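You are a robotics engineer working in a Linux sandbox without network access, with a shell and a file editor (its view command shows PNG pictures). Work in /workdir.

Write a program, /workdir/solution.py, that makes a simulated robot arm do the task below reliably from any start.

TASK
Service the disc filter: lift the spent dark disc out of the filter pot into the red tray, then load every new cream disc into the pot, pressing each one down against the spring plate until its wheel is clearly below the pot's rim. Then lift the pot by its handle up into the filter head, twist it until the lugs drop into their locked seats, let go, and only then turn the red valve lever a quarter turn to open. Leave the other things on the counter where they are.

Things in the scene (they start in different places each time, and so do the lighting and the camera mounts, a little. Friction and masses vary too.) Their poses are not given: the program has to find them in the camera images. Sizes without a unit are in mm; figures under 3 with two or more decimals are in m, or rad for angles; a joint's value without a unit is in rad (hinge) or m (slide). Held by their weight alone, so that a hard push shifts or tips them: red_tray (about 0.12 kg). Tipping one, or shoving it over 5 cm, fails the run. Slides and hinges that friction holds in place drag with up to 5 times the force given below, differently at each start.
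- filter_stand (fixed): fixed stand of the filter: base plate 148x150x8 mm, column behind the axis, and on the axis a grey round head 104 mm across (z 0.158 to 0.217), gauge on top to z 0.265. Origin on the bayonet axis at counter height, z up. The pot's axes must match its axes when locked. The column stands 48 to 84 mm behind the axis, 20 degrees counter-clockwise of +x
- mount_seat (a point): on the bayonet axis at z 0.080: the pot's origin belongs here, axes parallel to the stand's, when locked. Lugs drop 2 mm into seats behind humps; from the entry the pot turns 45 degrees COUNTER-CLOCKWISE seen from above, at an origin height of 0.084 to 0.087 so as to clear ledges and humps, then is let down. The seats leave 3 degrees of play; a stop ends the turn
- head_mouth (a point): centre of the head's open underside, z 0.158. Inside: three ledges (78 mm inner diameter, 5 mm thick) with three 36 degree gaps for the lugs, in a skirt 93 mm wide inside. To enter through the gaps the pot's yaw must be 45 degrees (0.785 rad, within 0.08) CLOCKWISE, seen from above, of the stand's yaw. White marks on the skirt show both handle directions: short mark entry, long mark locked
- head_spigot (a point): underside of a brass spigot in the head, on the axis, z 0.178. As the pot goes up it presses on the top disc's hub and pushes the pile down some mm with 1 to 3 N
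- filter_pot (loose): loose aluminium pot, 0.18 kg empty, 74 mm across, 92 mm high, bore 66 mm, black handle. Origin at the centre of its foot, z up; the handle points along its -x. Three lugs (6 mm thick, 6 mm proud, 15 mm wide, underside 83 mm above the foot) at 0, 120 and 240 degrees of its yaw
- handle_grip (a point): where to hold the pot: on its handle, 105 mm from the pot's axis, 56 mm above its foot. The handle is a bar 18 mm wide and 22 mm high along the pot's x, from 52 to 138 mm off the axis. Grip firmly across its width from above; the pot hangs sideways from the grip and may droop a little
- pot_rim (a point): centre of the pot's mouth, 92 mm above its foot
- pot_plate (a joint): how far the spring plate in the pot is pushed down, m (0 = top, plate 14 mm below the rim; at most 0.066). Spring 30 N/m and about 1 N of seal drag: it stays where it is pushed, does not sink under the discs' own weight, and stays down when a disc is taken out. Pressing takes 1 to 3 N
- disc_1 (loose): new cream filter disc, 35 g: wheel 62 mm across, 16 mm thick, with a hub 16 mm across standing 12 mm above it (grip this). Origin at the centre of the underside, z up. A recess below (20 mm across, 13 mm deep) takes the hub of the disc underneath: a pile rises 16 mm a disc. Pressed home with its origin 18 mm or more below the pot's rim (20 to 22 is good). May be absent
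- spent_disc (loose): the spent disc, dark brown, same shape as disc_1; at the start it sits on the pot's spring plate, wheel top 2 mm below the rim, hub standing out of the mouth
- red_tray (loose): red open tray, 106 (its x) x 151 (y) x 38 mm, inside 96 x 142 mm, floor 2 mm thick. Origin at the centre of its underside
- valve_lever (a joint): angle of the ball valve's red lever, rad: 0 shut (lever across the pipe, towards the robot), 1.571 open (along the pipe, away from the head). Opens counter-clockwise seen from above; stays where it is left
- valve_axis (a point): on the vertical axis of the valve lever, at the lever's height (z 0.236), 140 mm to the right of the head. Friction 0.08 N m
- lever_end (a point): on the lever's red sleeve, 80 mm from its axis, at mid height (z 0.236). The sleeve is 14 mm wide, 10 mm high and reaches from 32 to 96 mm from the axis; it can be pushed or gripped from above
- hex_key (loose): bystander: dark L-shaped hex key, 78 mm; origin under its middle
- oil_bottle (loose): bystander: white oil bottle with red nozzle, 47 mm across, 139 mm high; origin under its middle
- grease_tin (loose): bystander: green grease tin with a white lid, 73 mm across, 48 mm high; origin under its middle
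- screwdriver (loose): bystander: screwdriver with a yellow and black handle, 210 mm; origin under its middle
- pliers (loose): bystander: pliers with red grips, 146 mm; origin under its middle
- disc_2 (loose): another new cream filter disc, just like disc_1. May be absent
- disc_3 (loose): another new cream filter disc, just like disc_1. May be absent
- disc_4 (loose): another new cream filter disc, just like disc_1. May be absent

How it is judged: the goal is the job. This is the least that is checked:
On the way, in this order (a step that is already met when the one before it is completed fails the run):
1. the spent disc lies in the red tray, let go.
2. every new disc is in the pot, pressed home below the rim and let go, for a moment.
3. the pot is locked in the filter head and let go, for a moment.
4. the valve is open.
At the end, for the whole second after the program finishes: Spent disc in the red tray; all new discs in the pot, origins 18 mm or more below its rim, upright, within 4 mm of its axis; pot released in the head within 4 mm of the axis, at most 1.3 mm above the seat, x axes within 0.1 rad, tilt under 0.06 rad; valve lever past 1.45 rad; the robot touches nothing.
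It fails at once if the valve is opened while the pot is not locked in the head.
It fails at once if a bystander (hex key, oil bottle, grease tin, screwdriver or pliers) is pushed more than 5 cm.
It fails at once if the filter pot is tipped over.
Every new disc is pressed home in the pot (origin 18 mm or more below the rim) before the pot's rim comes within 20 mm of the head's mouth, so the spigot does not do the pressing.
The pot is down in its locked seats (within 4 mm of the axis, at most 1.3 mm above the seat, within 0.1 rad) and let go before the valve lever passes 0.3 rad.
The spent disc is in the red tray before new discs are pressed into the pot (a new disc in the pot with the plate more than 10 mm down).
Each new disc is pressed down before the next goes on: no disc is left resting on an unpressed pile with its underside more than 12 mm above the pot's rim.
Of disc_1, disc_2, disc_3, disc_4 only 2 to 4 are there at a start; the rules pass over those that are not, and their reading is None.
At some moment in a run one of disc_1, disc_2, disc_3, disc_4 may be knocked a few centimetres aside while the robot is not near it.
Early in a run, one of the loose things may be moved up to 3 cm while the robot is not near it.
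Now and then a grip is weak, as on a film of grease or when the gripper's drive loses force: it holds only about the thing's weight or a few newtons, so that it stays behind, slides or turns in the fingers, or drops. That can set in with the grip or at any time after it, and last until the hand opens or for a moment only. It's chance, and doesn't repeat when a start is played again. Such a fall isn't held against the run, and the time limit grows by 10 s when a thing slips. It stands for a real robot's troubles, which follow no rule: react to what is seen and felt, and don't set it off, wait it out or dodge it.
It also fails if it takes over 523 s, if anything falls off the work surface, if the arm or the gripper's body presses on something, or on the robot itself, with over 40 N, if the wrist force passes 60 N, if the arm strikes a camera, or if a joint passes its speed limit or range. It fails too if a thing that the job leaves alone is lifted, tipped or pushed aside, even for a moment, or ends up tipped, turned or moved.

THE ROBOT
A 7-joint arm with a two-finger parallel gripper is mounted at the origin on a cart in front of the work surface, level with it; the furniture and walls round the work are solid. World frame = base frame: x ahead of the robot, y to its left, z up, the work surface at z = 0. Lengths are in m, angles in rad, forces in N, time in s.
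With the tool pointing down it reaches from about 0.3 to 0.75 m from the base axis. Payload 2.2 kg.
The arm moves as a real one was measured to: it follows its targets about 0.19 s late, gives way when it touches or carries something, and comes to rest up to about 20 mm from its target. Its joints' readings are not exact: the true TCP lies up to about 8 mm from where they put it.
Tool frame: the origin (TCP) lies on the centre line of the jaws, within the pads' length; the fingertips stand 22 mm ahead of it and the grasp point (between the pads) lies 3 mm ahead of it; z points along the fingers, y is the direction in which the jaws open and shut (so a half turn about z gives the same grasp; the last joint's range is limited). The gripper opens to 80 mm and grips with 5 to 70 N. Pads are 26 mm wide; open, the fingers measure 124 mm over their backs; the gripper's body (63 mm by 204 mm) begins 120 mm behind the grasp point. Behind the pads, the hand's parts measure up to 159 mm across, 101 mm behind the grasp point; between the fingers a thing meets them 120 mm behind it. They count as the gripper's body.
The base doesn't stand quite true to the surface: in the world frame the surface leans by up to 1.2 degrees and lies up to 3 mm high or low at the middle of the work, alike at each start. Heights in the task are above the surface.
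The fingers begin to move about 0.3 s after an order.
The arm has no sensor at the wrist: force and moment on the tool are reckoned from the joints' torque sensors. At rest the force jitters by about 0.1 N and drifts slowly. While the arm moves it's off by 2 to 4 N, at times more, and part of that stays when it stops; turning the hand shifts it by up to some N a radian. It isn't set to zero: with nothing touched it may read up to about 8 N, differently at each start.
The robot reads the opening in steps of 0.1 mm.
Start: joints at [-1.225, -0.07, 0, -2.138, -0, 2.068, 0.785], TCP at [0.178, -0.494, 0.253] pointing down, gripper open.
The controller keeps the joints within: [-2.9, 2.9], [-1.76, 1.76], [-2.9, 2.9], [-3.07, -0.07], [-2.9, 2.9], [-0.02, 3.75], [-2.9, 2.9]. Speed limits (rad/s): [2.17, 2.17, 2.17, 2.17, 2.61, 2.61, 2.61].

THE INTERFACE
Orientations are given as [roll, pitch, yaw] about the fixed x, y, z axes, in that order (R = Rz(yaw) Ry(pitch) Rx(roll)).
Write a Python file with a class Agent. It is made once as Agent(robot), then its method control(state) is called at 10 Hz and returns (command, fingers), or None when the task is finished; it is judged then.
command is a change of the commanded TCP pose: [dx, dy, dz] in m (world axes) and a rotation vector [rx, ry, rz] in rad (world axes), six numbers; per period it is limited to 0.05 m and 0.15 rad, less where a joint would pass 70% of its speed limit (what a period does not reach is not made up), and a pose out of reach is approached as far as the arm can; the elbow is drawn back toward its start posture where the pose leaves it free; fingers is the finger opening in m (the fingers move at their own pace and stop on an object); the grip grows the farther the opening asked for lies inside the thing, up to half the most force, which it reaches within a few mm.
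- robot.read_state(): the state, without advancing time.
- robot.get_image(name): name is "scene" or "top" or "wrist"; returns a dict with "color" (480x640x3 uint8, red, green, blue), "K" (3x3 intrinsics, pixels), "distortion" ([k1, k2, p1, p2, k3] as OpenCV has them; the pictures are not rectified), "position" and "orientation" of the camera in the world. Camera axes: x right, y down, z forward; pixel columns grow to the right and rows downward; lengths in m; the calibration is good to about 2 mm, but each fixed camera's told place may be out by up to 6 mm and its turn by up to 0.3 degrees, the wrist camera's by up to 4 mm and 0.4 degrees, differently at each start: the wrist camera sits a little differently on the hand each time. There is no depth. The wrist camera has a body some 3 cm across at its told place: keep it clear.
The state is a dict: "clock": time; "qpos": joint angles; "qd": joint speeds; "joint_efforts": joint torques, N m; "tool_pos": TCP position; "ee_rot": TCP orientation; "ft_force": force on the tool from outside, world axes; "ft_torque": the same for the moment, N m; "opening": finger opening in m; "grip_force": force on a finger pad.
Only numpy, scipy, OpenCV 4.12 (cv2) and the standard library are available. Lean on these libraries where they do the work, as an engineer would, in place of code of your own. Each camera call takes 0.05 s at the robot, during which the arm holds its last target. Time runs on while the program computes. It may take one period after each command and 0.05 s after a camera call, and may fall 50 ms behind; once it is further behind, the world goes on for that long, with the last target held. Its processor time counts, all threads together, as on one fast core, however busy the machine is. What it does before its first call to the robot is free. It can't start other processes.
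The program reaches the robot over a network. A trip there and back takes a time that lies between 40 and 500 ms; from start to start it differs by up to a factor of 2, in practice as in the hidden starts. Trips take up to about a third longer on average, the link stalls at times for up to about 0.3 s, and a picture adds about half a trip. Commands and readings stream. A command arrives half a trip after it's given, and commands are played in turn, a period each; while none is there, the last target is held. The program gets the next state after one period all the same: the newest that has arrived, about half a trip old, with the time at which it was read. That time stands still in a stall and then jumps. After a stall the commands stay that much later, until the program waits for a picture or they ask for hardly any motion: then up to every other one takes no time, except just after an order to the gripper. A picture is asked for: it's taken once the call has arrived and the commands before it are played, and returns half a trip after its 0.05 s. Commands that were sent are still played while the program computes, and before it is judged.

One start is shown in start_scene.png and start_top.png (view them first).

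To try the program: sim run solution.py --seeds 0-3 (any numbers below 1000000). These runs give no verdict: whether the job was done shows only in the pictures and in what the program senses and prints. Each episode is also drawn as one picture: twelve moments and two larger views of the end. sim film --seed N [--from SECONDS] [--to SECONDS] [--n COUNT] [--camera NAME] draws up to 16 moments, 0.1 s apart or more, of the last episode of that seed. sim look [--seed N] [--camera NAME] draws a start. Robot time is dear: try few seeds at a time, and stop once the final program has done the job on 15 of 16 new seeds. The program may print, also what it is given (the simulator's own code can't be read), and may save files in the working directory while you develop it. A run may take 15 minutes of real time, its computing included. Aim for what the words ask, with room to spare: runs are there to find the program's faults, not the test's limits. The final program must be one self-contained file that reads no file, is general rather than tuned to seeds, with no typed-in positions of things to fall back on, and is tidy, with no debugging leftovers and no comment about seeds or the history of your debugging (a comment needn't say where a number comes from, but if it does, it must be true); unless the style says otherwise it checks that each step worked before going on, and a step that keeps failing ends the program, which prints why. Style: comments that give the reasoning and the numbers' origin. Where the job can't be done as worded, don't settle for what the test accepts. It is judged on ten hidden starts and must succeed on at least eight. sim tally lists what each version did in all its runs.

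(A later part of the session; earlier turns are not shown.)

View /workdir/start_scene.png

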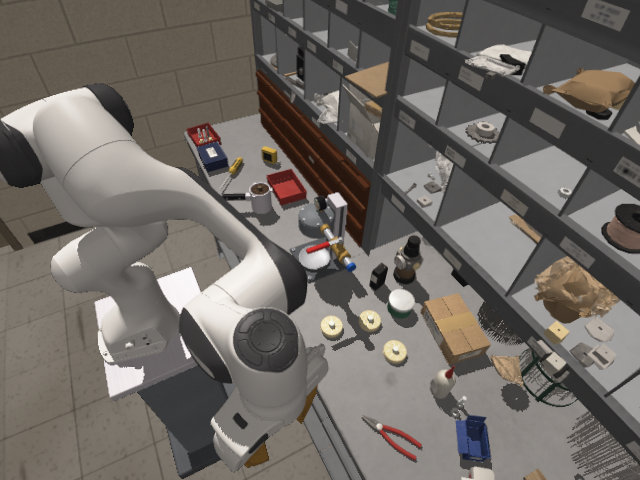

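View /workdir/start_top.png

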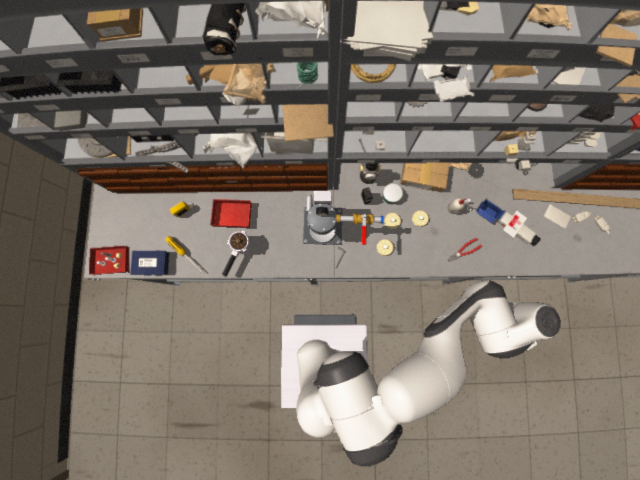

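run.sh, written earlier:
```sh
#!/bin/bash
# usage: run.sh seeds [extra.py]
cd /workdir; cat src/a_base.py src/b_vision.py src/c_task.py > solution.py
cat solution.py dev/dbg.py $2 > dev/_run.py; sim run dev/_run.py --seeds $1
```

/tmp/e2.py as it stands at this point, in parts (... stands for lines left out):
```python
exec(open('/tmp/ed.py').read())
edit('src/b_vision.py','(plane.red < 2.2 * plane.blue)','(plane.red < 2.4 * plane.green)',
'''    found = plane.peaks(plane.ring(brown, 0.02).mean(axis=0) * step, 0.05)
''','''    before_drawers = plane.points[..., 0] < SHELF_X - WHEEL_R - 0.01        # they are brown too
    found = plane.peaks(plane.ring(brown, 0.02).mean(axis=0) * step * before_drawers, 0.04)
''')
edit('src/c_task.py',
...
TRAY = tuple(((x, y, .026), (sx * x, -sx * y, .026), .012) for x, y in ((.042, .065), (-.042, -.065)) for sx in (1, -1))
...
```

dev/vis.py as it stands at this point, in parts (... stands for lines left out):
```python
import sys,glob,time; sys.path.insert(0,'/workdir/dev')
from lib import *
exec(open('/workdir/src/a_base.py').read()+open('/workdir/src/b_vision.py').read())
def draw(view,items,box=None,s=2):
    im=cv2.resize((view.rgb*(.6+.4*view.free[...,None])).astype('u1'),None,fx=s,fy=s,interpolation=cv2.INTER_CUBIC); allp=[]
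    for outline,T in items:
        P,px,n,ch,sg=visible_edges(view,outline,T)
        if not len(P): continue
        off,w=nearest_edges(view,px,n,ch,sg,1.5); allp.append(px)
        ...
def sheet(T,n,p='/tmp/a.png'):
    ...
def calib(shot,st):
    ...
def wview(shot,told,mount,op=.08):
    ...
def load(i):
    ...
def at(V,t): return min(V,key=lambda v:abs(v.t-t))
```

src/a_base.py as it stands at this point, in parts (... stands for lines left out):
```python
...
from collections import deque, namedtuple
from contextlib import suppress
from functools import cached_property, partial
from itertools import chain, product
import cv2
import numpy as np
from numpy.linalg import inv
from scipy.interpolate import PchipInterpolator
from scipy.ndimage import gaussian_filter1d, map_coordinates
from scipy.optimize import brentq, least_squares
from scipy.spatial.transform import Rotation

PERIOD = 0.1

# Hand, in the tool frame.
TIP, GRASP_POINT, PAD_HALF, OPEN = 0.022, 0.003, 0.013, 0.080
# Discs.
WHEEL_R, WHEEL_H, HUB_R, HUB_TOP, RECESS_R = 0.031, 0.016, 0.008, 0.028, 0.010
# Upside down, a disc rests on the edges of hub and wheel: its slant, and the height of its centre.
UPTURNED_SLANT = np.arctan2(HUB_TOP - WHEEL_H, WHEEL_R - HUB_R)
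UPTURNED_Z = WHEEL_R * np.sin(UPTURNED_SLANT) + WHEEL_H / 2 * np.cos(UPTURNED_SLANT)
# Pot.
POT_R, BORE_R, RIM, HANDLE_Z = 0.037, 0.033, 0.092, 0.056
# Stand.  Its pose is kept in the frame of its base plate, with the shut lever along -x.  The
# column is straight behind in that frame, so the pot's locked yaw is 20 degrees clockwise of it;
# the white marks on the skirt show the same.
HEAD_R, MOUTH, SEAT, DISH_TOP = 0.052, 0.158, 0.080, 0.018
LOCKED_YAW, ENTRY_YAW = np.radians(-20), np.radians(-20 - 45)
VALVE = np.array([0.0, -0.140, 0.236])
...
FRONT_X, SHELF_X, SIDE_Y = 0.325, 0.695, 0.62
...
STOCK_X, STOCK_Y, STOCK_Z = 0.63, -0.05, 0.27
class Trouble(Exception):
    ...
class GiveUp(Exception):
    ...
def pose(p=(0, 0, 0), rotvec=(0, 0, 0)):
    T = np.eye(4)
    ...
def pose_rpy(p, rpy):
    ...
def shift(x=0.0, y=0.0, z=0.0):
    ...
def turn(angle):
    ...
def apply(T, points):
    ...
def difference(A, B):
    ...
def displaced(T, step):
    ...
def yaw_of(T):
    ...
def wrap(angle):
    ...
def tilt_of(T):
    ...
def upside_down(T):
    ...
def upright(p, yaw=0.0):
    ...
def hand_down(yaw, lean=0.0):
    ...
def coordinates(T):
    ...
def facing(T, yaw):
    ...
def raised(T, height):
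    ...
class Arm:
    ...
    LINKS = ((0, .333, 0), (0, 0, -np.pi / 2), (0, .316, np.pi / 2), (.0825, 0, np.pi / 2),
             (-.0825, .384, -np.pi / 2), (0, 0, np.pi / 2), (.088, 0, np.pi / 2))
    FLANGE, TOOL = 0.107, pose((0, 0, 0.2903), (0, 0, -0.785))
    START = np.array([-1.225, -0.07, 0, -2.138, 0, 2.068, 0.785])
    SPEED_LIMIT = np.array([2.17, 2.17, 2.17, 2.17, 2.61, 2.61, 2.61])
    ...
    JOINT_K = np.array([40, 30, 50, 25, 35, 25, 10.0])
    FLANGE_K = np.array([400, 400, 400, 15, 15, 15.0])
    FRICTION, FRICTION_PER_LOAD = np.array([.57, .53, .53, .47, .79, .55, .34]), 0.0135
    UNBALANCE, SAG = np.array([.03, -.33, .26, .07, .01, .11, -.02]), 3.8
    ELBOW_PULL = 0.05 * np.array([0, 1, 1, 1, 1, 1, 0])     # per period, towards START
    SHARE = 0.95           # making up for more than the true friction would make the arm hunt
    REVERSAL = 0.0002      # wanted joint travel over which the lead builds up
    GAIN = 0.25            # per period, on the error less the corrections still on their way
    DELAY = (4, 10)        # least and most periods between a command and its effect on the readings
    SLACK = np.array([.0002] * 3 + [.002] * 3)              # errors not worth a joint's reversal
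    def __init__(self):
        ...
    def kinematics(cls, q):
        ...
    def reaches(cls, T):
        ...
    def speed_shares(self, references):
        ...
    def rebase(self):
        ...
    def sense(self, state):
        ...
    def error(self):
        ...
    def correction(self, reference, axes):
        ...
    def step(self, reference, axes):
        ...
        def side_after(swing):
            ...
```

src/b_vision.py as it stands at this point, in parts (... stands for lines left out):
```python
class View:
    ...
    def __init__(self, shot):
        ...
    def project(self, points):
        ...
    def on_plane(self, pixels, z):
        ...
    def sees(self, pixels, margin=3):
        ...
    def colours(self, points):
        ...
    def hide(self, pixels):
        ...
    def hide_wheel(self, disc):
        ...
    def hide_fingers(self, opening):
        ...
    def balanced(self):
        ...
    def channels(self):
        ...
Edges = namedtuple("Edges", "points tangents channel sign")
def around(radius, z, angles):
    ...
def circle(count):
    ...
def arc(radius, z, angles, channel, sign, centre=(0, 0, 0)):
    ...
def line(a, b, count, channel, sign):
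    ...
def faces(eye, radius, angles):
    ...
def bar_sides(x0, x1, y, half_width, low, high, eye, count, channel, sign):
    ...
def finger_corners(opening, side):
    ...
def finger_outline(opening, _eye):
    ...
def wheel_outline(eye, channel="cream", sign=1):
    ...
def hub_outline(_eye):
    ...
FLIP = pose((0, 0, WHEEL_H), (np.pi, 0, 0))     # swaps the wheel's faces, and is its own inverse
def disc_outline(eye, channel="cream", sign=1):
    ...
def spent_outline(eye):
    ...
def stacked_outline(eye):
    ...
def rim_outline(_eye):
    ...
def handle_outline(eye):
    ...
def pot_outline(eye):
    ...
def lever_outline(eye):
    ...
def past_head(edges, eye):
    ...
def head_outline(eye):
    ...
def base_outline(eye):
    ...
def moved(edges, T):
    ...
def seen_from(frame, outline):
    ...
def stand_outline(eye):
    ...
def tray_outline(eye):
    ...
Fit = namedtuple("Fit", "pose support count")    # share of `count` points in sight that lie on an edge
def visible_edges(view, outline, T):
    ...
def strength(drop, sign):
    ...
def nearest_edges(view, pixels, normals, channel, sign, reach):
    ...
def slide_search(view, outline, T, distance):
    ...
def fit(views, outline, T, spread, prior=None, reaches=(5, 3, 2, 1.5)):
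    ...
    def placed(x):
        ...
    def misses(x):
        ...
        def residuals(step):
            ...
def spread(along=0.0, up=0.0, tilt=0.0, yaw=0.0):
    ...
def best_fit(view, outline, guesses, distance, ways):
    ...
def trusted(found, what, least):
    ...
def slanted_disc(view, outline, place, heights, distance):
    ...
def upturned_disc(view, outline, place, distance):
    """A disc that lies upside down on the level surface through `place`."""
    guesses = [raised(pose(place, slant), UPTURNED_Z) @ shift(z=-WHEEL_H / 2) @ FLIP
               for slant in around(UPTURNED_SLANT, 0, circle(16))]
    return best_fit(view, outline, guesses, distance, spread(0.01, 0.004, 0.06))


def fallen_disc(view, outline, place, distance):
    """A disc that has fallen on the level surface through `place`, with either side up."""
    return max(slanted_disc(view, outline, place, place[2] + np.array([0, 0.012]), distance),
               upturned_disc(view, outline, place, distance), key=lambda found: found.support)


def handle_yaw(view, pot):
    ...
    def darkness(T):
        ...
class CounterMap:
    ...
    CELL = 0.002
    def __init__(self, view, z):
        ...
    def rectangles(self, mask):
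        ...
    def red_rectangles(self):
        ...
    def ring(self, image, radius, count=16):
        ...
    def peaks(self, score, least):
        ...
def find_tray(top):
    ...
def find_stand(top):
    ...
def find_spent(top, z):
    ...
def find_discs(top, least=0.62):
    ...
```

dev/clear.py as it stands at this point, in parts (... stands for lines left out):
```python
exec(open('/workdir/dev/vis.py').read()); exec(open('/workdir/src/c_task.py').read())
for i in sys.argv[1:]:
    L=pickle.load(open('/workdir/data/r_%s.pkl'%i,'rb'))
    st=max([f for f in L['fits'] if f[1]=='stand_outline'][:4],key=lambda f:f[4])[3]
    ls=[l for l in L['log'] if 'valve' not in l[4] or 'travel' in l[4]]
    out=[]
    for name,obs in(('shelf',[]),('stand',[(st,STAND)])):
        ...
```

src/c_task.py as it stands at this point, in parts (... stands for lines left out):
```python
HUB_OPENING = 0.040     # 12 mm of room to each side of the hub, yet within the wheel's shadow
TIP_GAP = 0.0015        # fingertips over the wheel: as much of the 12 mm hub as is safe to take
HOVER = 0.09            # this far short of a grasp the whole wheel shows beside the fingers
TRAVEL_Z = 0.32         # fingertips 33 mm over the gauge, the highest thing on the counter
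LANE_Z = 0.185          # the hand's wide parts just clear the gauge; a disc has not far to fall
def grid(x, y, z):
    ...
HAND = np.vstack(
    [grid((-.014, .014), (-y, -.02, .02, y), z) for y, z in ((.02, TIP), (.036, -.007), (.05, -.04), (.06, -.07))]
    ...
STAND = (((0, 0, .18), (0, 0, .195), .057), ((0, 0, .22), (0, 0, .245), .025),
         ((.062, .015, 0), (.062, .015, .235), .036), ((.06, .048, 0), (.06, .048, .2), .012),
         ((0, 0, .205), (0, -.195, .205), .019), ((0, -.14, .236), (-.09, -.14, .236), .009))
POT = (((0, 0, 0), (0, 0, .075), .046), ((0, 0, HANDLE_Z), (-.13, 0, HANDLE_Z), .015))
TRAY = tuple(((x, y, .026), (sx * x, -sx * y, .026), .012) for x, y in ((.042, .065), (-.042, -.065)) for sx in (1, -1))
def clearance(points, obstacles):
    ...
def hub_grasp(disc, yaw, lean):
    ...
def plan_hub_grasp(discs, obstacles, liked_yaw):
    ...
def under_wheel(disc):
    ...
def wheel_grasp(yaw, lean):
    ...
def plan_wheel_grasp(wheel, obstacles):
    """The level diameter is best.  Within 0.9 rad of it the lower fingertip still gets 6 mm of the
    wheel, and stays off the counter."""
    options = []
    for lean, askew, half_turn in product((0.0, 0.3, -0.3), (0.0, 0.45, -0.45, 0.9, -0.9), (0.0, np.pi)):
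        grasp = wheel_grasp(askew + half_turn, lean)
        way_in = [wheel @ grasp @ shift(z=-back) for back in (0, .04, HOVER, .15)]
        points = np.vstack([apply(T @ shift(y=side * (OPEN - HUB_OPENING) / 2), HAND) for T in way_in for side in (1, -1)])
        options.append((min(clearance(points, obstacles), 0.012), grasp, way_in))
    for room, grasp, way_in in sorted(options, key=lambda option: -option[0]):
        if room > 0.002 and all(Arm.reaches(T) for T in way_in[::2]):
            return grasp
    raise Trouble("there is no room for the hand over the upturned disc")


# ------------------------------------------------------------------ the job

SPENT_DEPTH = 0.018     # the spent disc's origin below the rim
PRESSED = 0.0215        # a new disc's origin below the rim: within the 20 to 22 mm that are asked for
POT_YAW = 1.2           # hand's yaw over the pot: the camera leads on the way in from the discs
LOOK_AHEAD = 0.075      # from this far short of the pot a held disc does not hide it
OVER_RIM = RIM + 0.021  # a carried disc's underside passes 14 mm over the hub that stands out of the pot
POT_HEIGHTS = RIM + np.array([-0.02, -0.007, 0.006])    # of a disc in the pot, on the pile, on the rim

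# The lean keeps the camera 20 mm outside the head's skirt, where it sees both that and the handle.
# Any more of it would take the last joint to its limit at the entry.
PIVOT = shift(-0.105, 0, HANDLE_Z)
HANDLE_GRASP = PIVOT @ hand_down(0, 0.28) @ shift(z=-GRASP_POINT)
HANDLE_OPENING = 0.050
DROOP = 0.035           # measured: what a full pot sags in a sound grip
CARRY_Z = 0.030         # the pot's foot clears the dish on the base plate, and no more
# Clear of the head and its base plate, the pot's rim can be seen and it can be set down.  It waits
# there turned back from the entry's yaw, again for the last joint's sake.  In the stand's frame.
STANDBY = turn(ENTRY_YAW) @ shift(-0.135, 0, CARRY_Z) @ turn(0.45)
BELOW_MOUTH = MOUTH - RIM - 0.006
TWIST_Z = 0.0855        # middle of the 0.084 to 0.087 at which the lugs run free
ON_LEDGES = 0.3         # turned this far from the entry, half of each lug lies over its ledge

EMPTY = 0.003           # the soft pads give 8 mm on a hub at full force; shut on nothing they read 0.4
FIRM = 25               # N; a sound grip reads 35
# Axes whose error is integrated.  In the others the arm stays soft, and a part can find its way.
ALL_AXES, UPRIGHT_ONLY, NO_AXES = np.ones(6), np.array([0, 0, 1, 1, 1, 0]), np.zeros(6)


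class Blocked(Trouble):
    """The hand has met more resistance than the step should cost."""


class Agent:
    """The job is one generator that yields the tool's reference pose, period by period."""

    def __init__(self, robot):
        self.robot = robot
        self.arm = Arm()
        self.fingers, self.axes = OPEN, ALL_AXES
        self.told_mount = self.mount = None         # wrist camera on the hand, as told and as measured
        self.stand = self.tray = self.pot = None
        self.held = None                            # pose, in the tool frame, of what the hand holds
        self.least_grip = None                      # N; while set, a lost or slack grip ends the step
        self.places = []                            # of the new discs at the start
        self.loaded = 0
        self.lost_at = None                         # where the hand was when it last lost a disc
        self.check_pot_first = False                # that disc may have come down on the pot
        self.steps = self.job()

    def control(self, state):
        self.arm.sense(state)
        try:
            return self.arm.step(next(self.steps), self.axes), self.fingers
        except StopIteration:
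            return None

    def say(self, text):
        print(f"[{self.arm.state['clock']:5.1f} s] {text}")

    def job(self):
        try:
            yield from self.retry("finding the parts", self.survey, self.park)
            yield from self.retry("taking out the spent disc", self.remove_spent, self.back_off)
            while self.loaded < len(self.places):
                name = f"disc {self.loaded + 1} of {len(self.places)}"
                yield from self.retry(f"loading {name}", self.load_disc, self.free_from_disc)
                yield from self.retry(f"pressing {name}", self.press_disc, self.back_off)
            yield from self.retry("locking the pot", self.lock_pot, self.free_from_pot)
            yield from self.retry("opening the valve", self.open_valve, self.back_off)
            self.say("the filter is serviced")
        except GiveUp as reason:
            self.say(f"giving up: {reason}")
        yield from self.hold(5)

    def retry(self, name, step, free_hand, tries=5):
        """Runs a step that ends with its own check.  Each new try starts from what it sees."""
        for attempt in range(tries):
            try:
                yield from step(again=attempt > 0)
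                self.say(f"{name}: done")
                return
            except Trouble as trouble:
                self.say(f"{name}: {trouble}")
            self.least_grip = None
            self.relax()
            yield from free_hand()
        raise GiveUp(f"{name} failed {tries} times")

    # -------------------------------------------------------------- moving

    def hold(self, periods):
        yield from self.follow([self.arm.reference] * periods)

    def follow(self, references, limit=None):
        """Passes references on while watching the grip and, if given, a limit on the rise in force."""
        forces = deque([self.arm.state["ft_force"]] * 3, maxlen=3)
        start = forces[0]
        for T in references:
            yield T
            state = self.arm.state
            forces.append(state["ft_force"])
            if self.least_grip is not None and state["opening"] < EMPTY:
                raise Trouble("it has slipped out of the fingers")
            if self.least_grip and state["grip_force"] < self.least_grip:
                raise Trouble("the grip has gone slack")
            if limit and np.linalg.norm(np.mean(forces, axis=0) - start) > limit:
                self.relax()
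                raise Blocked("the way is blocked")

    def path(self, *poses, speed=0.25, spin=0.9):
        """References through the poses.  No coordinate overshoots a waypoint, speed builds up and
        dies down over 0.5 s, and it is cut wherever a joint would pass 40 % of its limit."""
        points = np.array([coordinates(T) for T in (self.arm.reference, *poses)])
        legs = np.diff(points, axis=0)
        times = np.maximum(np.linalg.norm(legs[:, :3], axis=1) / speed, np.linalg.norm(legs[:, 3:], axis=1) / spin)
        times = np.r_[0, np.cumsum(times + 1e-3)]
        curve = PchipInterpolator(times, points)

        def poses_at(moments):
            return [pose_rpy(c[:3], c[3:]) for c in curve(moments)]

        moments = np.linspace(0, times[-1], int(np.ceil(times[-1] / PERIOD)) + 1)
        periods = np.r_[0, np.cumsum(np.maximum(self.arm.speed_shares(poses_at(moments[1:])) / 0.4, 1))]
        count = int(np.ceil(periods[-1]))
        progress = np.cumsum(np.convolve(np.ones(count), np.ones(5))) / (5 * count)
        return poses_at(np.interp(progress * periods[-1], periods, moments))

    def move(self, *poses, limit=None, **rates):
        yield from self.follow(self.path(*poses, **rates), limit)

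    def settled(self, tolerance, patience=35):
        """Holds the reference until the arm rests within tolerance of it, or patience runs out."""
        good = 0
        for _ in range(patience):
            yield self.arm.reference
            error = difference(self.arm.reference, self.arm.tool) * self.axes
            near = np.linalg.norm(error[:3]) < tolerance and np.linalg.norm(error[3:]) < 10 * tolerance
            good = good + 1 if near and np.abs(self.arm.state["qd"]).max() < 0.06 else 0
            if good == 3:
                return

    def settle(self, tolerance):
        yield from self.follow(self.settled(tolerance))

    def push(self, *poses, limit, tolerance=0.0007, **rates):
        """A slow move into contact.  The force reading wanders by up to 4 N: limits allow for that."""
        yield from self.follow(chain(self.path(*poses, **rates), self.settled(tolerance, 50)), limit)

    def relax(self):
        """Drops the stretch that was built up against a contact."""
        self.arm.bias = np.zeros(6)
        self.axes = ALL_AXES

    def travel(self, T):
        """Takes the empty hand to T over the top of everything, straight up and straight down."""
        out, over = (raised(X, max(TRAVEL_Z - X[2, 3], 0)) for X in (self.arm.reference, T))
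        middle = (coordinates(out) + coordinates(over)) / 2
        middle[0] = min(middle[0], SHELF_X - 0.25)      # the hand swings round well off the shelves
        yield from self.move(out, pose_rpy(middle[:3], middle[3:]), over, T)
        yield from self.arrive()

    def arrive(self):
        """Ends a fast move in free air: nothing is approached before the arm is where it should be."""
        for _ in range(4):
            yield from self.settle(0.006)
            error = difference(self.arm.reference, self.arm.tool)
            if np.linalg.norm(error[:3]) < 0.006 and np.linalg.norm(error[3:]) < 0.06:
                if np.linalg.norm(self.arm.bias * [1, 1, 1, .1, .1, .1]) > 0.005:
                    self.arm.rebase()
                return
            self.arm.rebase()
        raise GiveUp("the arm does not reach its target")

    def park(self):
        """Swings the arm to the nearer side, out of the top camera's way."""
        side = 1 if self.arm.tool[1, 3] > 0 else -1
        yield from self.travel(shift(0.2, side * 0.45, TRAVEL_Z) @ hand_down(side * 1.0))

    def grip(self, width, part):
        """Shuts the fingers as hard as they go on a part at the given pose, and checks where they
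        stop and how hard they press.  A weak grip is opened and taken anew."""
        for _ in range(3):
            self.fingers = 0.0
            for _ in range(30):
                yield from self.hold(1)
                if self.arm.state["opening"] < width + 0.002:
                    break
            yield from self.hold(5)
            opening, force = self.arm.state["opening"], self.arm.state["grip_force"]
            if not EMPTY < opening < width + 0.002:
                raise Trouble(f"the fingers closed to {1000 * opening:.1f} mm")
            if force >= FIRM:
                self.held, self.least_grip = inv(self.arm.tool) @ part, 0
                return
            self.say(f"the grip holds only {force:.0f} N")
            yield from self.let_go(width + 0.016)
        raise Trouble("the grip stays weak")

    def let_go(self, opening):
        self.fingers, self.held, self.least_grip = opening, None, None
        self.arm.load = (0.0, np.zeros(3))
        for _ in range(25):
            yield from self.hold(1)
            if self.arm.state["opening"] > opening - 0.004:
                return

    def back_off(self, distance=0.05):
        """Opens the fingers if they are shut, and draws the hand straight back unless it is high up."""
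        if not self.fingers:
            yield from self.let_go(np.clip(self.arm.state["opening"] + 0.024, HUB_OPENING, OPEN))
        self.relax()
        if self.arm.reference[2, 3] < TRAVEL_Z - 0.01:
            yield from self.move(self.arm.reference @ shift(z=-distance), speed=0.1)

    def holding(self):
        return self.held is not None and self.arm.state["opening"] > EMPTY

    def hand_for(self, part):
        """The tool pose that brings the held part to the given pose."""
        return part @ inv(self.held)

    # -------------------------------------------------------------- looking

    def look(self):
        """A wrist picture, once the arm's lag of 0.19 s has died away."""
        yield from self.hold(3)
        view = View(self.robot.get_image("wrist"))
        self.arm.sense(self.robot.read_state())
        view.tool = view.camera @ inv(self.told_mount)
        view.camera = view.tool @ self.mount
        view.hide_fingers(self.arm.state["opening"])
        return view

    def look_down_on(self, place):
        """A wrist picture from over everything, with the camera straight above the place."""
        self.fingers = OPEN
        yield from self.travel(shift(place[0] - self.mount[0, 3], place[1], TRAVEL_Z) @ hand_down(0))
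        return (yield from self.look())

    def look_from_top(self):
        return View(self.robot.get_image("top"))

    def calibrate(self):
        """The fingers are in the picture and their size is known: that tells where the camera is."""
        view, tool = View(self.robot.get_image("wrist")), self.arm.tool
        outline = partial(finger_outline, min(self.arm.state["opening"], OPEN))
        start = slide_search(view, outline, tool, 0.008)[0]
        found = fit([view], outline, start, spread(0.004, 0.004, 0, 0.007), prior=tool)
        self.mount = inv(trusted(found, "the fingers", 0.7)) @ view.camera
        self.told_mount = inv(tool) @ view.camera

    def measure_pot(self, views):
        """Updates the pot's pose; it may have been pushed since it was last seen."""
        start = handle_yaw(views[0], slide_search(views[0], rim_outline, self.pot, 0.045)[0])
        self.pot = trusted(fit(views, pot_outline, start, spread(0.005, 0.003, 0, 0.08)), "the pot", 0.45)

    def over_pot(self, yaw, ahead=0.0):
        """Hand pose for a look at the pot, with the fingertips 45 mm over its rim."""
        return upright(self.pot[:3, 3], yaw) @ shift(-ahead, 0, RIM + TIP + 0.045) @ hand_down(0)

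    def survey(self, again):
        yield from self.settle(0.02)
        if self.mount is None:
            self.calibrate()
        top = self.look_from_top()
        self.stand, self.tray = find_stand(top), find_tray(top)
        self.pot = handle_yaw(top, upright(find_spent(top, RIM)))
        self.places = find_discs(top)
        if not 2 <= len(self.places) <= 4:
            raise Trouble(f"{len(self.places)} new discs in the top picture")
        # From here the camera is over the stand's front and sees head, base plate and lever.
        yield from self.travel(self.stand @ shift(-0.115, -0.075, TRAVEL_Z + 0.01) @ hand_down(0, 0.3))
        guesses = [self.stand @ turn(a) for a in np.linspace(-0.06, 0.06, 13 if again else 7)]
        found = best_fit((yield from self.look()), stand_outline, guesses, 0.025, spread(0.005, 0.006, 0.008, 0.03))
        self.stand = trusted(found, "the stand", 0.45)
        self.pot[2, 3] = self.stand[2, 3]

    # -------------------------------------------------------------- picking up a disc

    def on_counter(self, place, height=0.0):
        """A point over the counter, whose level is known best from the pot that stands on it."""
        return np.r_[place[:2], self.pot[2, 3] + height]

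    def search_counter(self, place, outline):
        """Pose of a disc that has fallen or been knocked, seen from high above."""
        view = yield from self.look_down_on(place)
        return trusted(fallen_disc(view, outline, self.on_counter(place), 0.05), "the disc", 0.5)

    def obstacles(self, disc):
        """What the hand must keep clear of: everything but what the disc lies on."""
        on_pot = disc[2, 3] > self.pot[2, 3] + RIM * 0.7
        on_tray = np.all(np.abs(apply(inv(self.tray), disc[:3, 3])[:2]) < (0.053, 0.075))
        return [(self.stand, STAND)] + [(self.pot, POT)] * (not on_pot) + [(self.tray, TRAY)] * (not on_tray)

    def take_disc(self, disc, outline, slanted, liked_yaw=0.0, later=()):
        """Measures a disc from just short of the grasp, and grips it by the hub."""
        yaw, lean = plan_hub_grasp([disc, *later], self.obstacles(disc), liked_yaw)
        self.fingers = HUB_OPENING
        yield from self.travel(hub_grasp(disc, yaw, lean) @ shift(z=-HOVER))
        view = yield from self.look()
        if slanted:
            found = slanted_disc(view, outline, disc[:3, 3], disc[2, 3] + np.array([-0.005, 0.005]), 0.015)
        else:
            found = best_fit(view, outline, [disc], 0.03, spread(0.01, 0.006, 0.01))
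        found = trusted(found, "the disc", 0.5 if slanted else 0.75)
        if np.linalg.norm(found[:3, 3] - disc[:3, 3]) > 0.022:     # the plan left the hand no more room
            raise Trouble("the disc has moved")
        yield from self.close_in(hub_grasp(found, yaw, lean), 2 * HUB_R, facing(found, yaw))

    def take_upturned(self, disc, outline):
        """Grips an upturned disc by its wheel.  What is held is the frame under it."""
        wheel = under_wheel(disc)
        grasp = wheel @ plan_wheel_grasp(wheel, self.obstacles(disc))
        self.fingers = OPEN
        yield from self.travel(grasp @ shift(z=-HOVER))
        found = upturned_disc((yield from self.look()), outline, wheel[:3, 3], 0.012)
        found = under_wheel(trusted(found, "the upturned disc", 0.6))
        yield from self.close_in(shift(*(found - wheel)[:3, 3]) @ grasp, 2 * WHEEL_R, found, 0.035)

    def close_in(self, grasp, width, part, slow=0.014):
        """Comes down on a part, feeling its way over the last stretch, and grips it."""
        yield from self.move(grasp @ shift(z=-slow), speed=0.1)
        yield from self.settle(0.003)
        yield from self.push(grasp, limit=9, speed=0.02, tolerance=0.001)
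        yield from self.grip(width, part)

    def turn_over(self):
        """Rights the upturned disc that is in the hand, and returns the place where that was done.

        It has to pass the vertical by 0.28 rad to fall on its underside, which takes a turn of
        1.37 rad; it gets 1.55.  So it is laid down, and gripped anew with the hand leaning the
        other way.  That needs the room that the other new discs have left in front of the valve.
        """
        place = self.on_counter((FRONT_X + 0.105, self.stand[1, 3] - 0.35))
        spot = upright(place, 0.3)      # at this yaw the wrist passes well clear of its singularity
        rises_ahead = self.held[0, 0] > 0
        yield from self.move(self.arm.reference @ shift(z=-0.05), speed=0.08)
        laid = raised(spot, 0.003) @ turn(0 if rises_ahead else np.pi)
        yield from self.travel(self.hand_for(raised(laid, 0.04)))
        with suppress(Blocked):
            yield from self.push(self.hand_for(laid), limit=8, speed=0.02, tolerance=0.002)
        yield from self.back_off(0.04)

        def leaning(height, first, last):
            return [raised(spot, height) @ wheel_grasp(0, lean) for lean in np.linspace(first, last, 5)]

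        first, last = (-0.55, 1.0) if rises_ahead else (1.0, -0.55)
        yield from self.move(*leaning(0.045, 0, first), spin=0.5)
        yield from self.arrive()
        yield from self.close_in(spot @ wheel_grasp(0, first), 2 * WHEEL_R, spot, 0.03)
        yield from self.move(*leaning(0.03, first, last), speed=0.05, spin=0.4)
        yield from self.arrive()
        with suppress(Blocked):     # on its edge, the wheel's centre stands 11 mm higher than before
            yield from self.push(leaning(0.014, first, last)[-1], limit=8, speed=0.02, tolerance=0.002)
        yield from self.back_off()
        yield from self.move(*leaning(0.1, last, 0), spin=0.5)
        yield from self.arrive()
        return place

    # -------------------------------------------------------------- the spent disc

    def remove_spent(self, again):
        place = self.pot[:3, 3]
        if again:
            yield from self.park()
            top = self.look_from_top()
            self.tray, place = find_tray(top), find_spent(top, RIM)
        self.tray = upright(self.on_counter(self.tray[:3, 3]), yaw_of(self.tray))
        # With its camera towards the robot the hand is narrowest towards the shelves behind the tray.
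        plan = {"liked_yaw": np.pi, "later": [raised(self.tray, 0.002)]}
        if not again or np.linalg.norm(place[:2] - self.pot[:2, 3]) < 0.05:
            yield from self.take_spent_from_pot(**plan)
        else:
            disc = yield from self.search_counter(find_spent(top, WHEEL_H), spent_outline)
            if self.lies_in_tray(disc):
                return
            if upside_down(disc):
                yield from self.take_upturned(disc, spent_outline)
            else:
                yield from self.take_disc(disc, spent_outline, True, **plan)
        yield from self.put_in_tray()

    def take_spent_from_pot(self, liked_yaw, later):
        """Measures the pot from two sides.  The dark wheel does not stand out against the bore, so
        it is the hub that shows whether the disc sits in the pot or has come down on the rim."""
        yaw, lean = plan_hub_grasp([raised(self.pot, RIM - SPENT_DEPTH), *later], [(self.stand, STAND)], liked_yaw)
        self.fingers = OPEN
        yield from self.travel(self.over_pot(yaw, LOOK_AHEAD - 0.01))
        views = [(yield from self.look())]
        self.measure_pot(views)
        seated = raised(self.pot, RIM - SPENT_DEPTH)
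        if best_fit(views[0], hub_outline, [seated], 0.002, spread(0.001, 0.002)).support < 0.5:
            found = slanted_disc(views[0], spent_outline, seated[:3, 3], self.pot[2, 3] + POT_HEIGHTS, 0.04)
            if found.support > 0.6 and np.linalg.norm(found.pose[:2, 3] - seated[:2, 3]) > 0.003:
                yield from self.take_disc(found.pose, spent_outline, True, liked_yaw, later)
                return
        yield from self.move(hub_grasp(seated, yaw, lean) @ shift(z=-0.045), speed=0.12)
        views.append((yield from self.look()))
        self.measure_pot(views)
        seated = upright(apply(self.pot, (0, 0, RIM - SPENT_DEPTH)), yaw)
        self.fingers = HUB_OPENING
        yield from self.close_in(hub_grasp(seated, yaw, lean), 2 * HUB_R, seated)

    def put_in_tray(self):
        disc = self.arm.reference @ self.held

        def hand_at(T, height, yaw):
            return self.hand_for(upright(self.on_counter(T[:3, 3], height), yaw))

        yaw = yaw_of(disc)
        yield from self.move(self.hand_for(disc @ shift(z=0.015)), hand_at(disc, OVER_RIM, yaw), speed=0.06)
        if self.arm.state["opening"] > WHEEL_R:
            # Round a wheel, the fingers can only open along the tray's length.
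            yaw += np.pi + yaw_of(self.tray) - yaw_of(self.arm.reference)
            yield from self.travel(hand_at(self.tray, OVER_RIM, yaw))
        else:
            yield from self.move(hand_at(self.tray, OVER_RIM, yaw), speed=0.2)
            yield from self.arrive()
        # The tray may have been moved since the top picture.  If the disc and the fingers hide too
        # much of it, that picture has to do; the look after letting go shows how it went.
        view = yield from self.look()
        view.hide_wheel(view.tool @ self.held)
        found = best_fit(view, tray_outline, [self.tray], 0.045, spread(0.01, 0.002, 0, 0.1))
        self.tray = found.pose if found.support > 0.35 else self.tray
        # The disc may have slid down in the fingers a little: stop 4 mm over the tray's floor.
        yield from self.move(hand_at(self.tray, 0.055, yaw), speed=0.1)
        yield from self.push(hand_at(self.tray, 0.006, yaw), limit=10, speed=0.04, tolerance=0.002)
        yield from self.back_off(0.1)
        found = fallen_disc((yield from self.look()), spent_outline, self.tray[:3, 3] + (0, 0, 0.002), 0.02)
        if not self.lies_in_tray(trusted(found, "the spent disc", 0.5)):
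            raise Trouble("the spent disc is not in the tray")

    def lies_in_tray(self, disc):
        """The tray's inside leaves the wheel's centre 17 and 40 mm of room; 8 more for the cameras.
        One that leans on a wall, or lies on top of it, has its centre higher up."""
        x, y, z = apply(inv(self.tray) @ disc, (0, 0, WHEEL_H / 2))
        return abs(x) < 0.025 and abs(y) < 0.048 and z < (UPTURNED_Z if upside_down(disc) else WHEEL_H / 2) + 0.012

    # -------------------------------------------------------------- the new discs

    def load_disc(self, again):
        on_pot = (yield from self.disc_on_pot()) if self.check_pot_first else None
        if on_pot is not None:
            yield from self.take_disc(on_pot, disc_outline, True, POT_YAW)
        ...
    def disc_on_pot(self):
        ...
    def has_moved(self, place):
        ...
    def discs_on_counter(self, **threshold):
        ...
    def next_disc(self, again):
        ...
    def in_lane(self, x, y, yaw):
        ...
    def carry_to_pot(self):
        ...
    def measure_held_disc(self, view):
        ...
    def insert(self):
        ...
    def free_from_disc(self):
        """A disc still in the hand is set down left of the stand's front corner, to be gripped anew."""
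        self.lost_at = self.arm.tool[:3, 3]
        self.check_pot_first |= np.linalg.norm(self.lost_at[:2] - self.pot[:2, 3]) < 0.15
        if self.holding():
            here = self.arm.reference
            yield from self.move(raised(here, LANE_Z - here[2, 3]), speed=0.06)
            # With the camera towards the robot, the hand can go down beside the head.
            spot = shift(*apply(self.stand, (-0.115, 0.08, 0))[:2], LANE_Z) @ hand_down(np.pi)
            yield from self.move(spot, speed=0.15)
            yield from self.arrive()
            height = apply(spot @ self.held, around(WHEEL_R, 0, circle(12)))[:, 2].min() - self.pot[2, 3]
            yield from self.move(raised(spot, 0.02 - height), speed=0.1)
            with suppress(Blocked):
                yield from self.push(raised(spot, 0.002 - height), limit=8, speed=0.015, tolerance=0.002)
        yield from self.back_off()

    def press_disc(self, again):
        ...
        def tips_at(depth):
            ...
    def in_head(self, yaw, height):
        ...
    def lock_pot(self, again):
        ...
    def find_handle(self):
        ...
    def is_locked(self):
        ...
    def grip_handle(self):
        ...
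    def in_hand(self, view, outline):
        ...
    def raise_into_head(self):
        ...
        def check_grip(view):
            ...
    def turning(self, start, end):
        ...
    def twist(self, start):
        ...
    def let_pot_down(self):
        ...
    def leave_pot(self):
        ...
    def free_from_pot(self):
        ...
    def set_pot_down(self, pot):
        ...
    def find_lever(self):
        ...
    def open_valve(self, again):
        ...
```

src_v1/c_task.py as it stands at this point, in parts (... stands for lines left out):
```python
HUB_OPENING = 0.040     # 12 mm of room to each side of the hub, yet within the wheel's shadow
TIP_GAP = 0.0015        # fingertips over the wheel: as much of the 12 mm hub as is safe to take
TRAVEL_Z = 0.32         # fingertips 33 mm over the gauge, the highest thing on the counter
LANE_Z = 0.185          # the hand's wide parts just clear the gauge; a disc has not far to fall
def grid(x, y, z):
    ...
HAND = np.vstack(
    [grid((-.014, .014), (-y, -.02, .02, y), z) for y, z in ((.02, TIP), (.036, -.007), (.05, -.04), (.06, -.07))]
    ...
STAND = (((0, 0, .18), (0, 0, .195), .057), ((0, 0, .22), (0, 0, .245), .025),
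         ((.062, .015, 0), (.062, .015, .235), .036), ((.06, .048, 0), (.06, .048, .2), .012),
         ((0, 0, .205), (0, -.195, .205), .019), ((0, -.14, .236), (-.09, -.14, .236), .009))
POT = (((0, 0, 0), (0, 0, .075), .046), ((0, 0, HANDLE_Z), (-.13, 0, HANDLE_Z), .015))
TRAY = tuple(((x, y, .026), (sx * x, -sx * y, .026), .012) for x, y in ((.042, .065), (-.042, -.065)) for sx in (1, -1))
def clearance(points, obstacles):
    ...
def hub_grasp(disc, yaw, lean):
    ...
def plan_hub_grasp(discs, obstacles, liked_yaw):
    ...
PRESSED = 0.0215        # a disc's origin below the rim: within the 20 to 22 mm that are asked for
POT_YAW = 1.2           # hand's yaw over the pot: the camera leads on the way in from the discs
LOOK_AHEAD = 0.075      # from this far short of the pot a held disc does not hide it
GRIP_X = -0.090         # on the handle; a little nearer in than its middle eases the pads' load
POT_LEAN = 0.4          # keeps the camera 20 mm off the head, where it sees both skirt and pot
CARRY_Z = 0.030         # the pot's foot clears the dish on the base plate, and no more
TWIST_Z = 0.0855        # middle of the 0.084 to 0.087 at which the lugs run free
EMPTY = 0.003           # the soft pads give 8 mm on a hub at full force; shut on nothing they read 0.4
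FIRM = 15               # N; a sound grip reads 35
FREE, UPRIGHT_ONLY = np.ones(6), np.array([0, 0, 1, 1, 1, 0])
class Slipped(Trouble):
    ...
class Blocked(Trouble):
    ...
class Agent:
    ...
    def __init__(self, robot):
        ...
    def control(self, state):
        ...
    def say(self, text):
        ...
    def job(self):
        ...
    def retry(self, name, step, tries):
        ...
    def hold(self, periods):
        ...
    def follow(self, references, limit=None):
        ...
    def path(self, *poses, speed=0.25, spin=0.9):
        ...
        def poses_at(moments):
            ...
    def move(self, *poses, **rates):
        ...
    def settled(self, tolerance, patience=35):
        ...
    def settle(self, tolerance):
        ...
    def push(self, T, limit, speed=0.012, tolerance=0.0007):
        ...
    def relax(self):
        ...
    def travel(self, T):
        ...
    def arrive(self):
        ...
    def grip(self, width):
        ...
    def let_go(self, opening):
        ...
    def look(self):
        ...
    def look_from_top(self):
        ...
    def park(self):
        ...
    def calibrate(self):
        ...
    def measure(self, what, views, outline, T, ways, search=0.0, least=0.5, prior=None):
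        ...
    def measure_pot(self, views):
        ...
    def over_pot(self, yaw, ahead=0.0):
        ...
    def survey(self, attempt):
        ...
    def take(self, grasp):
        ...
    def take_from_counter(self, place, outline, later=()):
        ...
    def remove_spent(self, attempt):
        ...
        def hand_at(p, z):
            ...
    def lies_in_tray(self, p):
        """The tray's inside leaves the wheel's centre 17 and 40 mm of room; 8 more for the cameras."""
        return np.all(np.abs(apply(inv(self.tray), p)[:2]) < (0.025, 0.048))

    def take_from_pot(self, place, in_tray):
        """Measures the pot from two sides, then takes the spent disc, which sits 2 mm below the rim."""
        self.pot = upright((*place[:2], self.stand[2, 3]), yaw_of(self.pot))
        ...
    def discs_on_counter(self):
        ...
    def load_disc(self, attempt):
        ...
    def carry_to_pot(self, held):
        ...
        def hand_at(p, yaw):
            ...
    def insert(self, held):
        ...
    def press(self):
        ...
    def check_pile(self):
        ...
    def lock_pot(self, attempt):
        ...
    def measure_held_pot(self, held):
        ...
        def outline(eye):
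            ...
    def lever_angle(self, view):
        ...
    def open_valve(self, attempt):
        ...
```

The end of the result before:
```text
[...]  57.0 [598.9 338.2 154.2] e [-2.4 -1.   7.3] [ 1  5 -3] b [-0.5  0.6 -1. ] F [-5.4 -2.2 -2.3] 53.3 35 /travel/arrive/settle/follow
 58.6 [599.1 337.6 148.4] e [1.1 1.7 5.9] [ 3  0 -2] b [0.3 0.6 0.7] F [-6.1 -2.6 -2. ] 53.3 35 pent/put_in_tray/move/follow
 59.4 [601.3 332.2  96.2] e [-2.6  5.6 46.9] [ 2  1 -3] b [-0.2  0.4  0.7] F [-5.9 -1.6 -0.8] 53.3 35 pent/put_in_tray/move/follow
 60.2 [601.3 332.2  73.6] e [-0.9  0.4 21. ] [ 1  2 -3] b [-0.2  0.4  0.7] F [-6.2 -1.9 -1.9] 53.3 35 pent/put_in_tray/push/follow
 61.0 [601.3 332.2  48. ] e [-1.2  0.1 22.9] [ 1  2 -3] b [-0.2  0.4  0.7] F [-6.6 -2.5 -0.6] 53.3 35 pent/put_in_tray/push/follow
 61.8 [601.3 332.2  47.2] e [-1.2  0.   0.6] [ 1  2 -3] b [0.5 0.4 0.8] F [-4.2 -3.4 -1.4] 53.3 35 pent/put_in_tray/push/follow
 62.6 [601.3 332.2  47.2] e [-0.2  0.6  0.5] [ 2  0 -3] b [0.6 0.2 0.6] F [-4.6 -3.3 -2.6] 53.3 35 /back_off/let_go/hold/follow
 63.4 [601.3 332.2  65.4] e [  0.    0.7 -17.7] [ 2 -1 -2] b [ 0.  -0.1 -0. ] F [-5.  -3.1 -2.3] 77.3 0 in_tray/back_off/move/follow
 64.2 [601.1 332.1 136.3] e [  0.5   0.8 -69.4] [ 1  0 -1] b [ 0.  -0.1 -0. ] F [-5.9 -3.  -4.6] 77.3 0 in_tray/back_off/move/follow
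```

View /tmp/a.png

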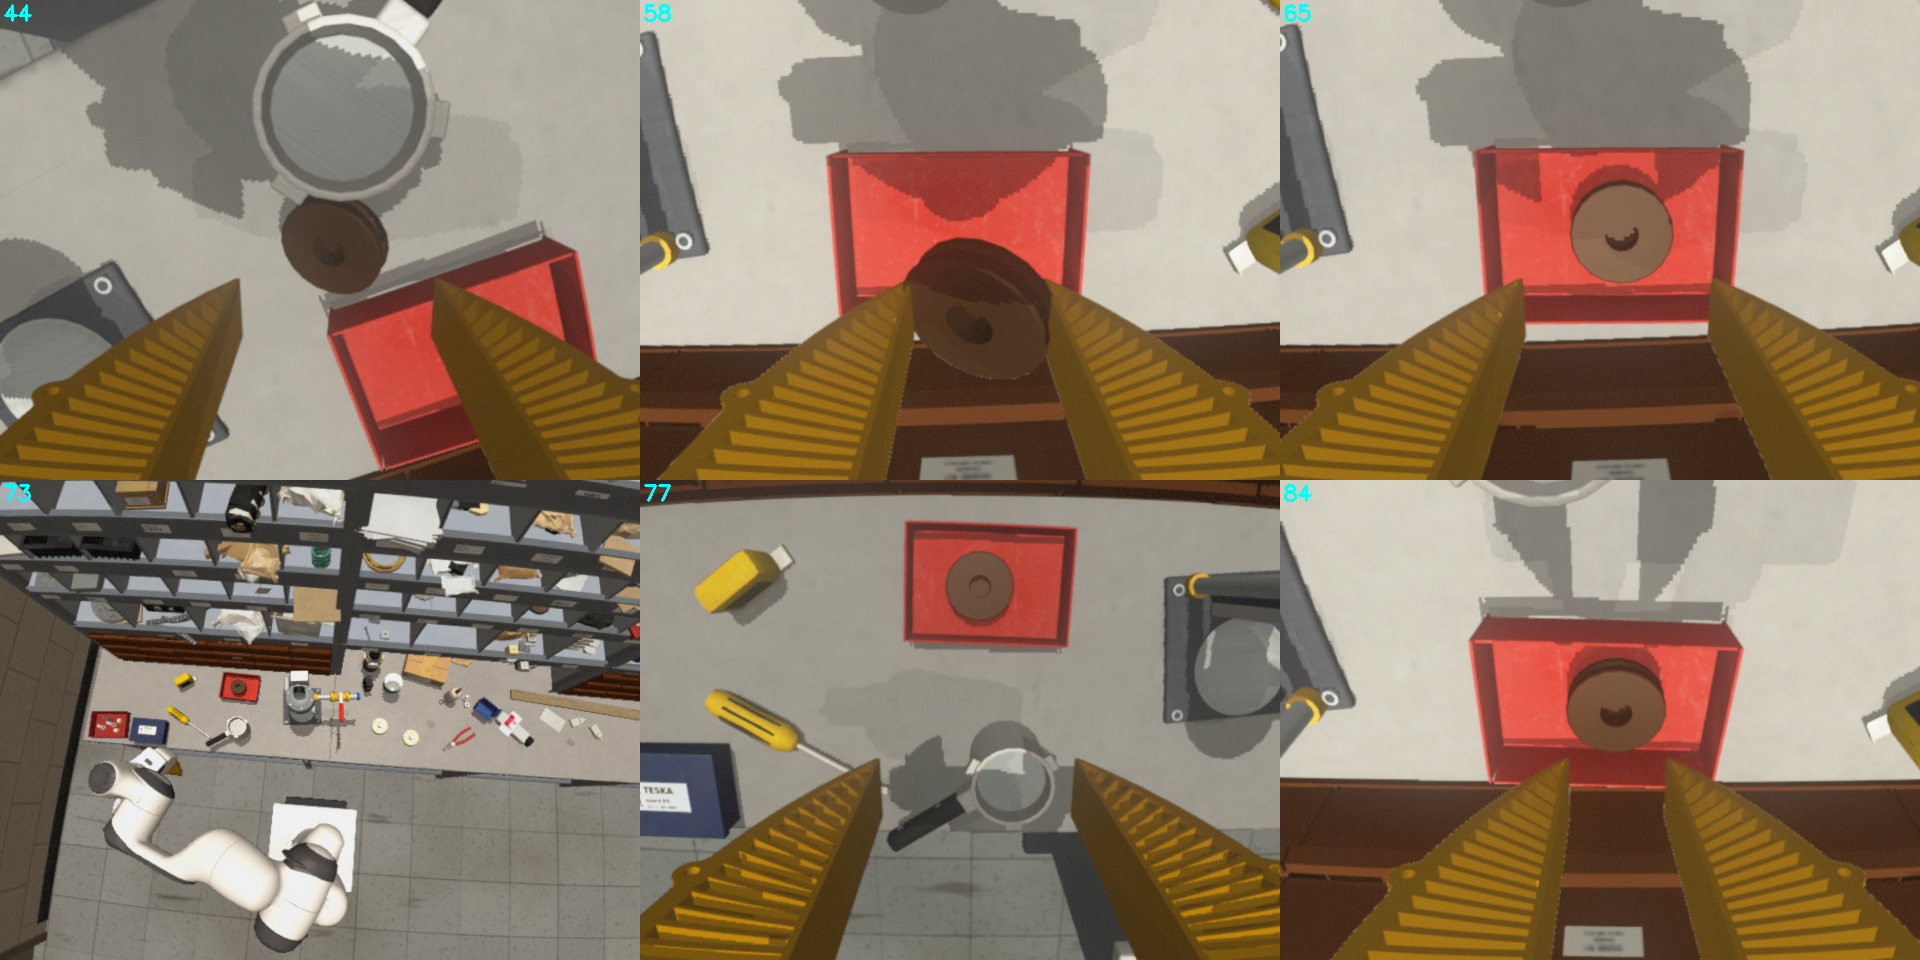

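```bash
cd /workdir && cat > /tmp/e2.py <<'E'
exec(open('/tmp/ed.py').read())
edit('src/a_base.py','# Upside down, a disc rests on the edges of hub and wheel: its slant, and the height of its centre.',
'''# Upside down, a disc rests on the edges of hub and wheel: its slant, and the height of its centre.
# It can also balance flat on its hub, with its centre 1.4 mm lower.''')
edit('src/b_vision.py','''    guesses = [raised(pose(place, slant), UPTURNED_Z) @ shift(z=-WHEEL_H / 2) @ FLIP
               for slant in around(UPTURNED_SLANT, 0, circle(16))]
''','''    guesses = [raised(pose(place, slant), UPTURNED_Z) @ shift(z=-WHEEL_H / 2) @ FLIP
               for slant in [np.zeros(3), *around(UPTURNED_SLANT, 0, circle(16))]]
''',
'''    """A disc that has fallen on the level surface through `place`, with either side up."""
    return max(slanted_disc(view, outline, place, place[2] + np.array([0, 0.012]), distance),
               upturned_disc(view, outline, place, distance), key=lambda found: found.support)
''','''    """A disc that has fallen on the level surface through `place`, with either side up.  From afar
    the recess can pass for a hub, but a disc that is hub up and level cannot float 8 mm high."""
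    hub_up = slanted_disc(view, outline, place, place[2] + np.array([0, 0.012]), distance)
    hub_down = upturned_disc(view, outline, place, distance)
    floats = hub_up.pose[2, 3] - place[2] - WHEEL_R * np.sin(tilt_of(hub_up.pose)) > 0.008
    return hub_down if hub_down.support > hub_up.support - 0.2 * floats else hub_up
''')
edit('src/c_task.py',
('        It has to pass the vertical','        yield from self.back_off()\n        yield from self.move(*leaning(0.1'),
'''        It has to pass the vertical by 0.28 rad to fall on its underside, so from flat it takes a
        turn of 1.85 rad, and it gets 2.05.  For that it is laid down and gripped anew, with the
        hand leaning the other way, in the room that the other discs have left beside the valve.
        """
        place = self.on_counter((FRONT_X + 0.105, self.stand[1, 3] - 0.36))
        yaw = 0.25      # leaning in this plane, the wrist passes well clear of its singularity

        def leaning(height, first, last):
            return [shift(*place) @ shift(z=height) @ wheel_grasp(yaw, lean) for lean in np.linspace(first, last, 6)]

        yield from self.move(self.arm.reference @ shift(z=-0.05), speed=0.08)
        yield from self.travel(leaning(0.04, 0, 0)[-1])
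        with suppress(Blocked):
            yield from self.push(leaning(0.004, 0, 0)[-1], limit=8, speed=0.02, tolerance=0.002)
        yield from self.back_off(HOVER)
        disc = trusted(upturned_disc((yield from self.look()), disc_outline, place, 0.025), "the upturned disc", 0.6)
        place = self.on_counter(under_wheel(disc)[:3, 3])
        # Turn the way that lifts the edge that is already raised.
        first, last = (-0.8, 1.25) if disc[:2, 2] @ (np.cos(yaw), np.sin(yaw)) > -0.15 else (1.25, -0.8)
        yield from self.move(*leaning(0.05, 0, first), spin=0.5)
        yield from self.arrive()
        yield from self.move(leaning(0.02, 0, first)[-1], speed=0.05)
        yield from self.push(leaning(0, 0, first)[-1], limit=9, speed=0.02, tolerance=0.001)
        yield from self.grip(2 * WHEEL_R, shift(*place))
        yield from self.move(*leaning(0.03, first, last), speed=0.05, spin=0.4)
        yield from self.arrive()
        with suppress(Blocked):     # on its edge, the wheel's centre stands 11 mm higher than before
            yield from self.push(leaning(0.014, 0, last)[-1], limit=8, speed=0.02, tolerance=0.002)
''',
'''            # Round a wheel, the fingers can only open along the tray's length.
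            yaw += np.pi + yaw_of(self.tray) - yaw_of(self.arm.reference)
''','''            # Round a wheel, the fingers can only open along the tray's length.  How an upturned disc
            # is slanted does not matter, so the hand is free to lean away from the shelves.
            self.held, yaw = inv(wheel_grasp(0, -0.2)), np.pi + yaw_of(self.tray)
''',
('        """The tray\'s inside leaves','    # -------------------------------------------------------------- the new'),
'''        """The tray's inside leaves the wheel's centre 17 and 40 mm of room; 8 more for the cameras.
        A disc that is hub up and leans on a wall does not count: that one is laid down again."""
        centre = apply(inv(self.tray) @ disc, (0, 0, WHEEL_H / 2))
        return np.all(np.abs(centre) < (0.025, 0.048, UPTURNED_Z + 0.01)) and (upside_down(disc) or tilt_of(disc) < 0.15)

''')
E
python3 /tmp/e2.py
cat > /tmp/h.py <<'E'
exec(open('/workdir/dev/vis.py').read()); exec(open('/workdir/src/c_task.py').read())
def ik(T):
    q=np.r_[np.arctan2(T[1,3],T[0,3]),Arm.START[1:]]; q[6]=q[0]+.785-coordinates(T)[5]
    for _ in range(300):
        tool,J,_=Arm.kinematics(q)
        P=np.linalg.pinv(J); q=q+.3*P@difference(T,tool)+(np.eye(7)-P@J)@(2*Arm.ELBOW_PULL*(Arm.START-q))
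    return q
for y in(-.36,-.27):
    for l in(-.8,.4,1.25):
        T_=upright((.43,y,.0),.25)@wheel_grasp(0,l); q=ik(T_); print(y,l,q.round(2),'%.3f'%np.linalg.svd(Arm.kinematics(q)[1])[1][-1],['%.3f'%clearance(apply(raised(T_,h),HAND),[(upright((x,y+.36,.0),-.12),STAND)]) for h in(0,.05) for x in (.49,.54)],apply(T_,HAND[32:])[:,2].min().round(3))
L,V=load('224403')
for v in V:
    if v.t>60 and v.tool is not None:
        r=fallen_disc(v,spent_outline,np.array([.597,.337,.008]),.02); print(v.t,r.support,r.pose[:3,2].round(2),r.pose[:3,3].round(3),upturned_disc(v,spent_outline,np.array([.597,.337,.008]),.02).support)
E
python3 /tmp/h.py;  dev/run.sh 9 /tmp/xa.py 2>&1; python3 dev/clear.py 224403
```

```text
-0.36 -0.8 [-0.29  0.88 -0.22 -1.41 -0.33  1.65  0.19] 0.127 ['-0.026', '-0.026', '-0.026', '-0.026'] 0.065
-0.36 0.4 [-1.03  0.33  0.26 -2.33  0.76  2.77 -0.96] 0.158 ['0.102', '0.137', '0.091', '0.132'] 0.113
-0.36 1.25 [-1.55  0.66  0.39 -2.25  1.49  2.13 -2.06] 0.211 ['0.202', '0.219', '0.167', '0.186'] 0.032
-0.27 -0.8 [-0.18  0.78 -0.18 -1.59 -0.3   1.67  0.32] 0.147 ['-0.026', '-0.026', '-0.026', '-0.026'] 0.065
-0.27 0.4 [-0.76  0.21  0.17 -2.51  1.05  2.84 -1.06] 0.116 ['0.102', '0.137', '0.091', '0.132'] 0.113
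-0.27 1.25 [-1.41  0.55  0.32 -2.47  1.7   2.08 -2.23] 0.214 ['0.202', '0.219', '0.167', '0.186'] 0.032
64.9417 0.9016393442622951 [ 0.01  0.   -1.  ] [0.596 0.34  0.037] 0.9016393442622951
76.6667 0.8770491803278688 [-0.    0.01 -1.  ] [0.597 0.337 0.04 ] 0.8770491803278688
83.7667 0.8688524590163934 [-0.01  0.   -1.  ] [0.596 0.342 0.037] 0.8688524590163934
101.3833 0.8770491803278688 [ 0.    0.01 -1.  ] [0.597 0.337 0.04 ] 0.8770491803278688
108.5167 0.9098360655737705 [-0.01  0.   -1.  ] [0.596 0.342 0.037] 0.9098360655737705
125.8417 0.8934426229508197 [ 0.  0. -1.] [0.597 0.337 0.04 ] 0.8934426229508197
132.9583 0.9180327868852459 [-0.01  0.   -1.  ] [0.596 0.342 0.037] 0.9180327868852459
seed 9: ran (63.71 s, 3.12 s of it while the program computed)
  peaks (forces smoothed over 0.04 s; joint_speed as a share of its limit): {'wrist_N': 1.99, 'joint_speed': 0.4}
  printed:
    [  8.1 s] finding the parts: done
    [ 22.3 s] the grip holds only 9 N
    [ 26.0 s] >>> inject spent between
    [ 28.4 s] taking out the spent disc: it has slipped out of the fingers
    [ 39.5 s] taking out the spent disc: cannot make out the disc in the wrist picture
    [ 46.6 s] taking out the spent disc: cannot make out the disc in the wrist picture
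    [ 53.6 s] taking out the spent disc: cannot make out the disc in the wrist picture
    [ 61.0 s] taking out the spent disc: cannot make out the disc in the wrist picture
    [ 61.0 s] giving up: taking out the spent disc failed 5 times
    r_224403
seed 9 drawn, picture: /workdir/pics/film_37_9.png
1 run
224403 ['shelf 15mm@29 back_off/let_go', 'stand 15mm@29 back_off/let_go', 'stand 62mm@12 remove_spent/take_spent_from_pot', 'stand 81mm@60 remove_spent/search_counter'] q4min -2.60 q7 -1.79 1.42
```

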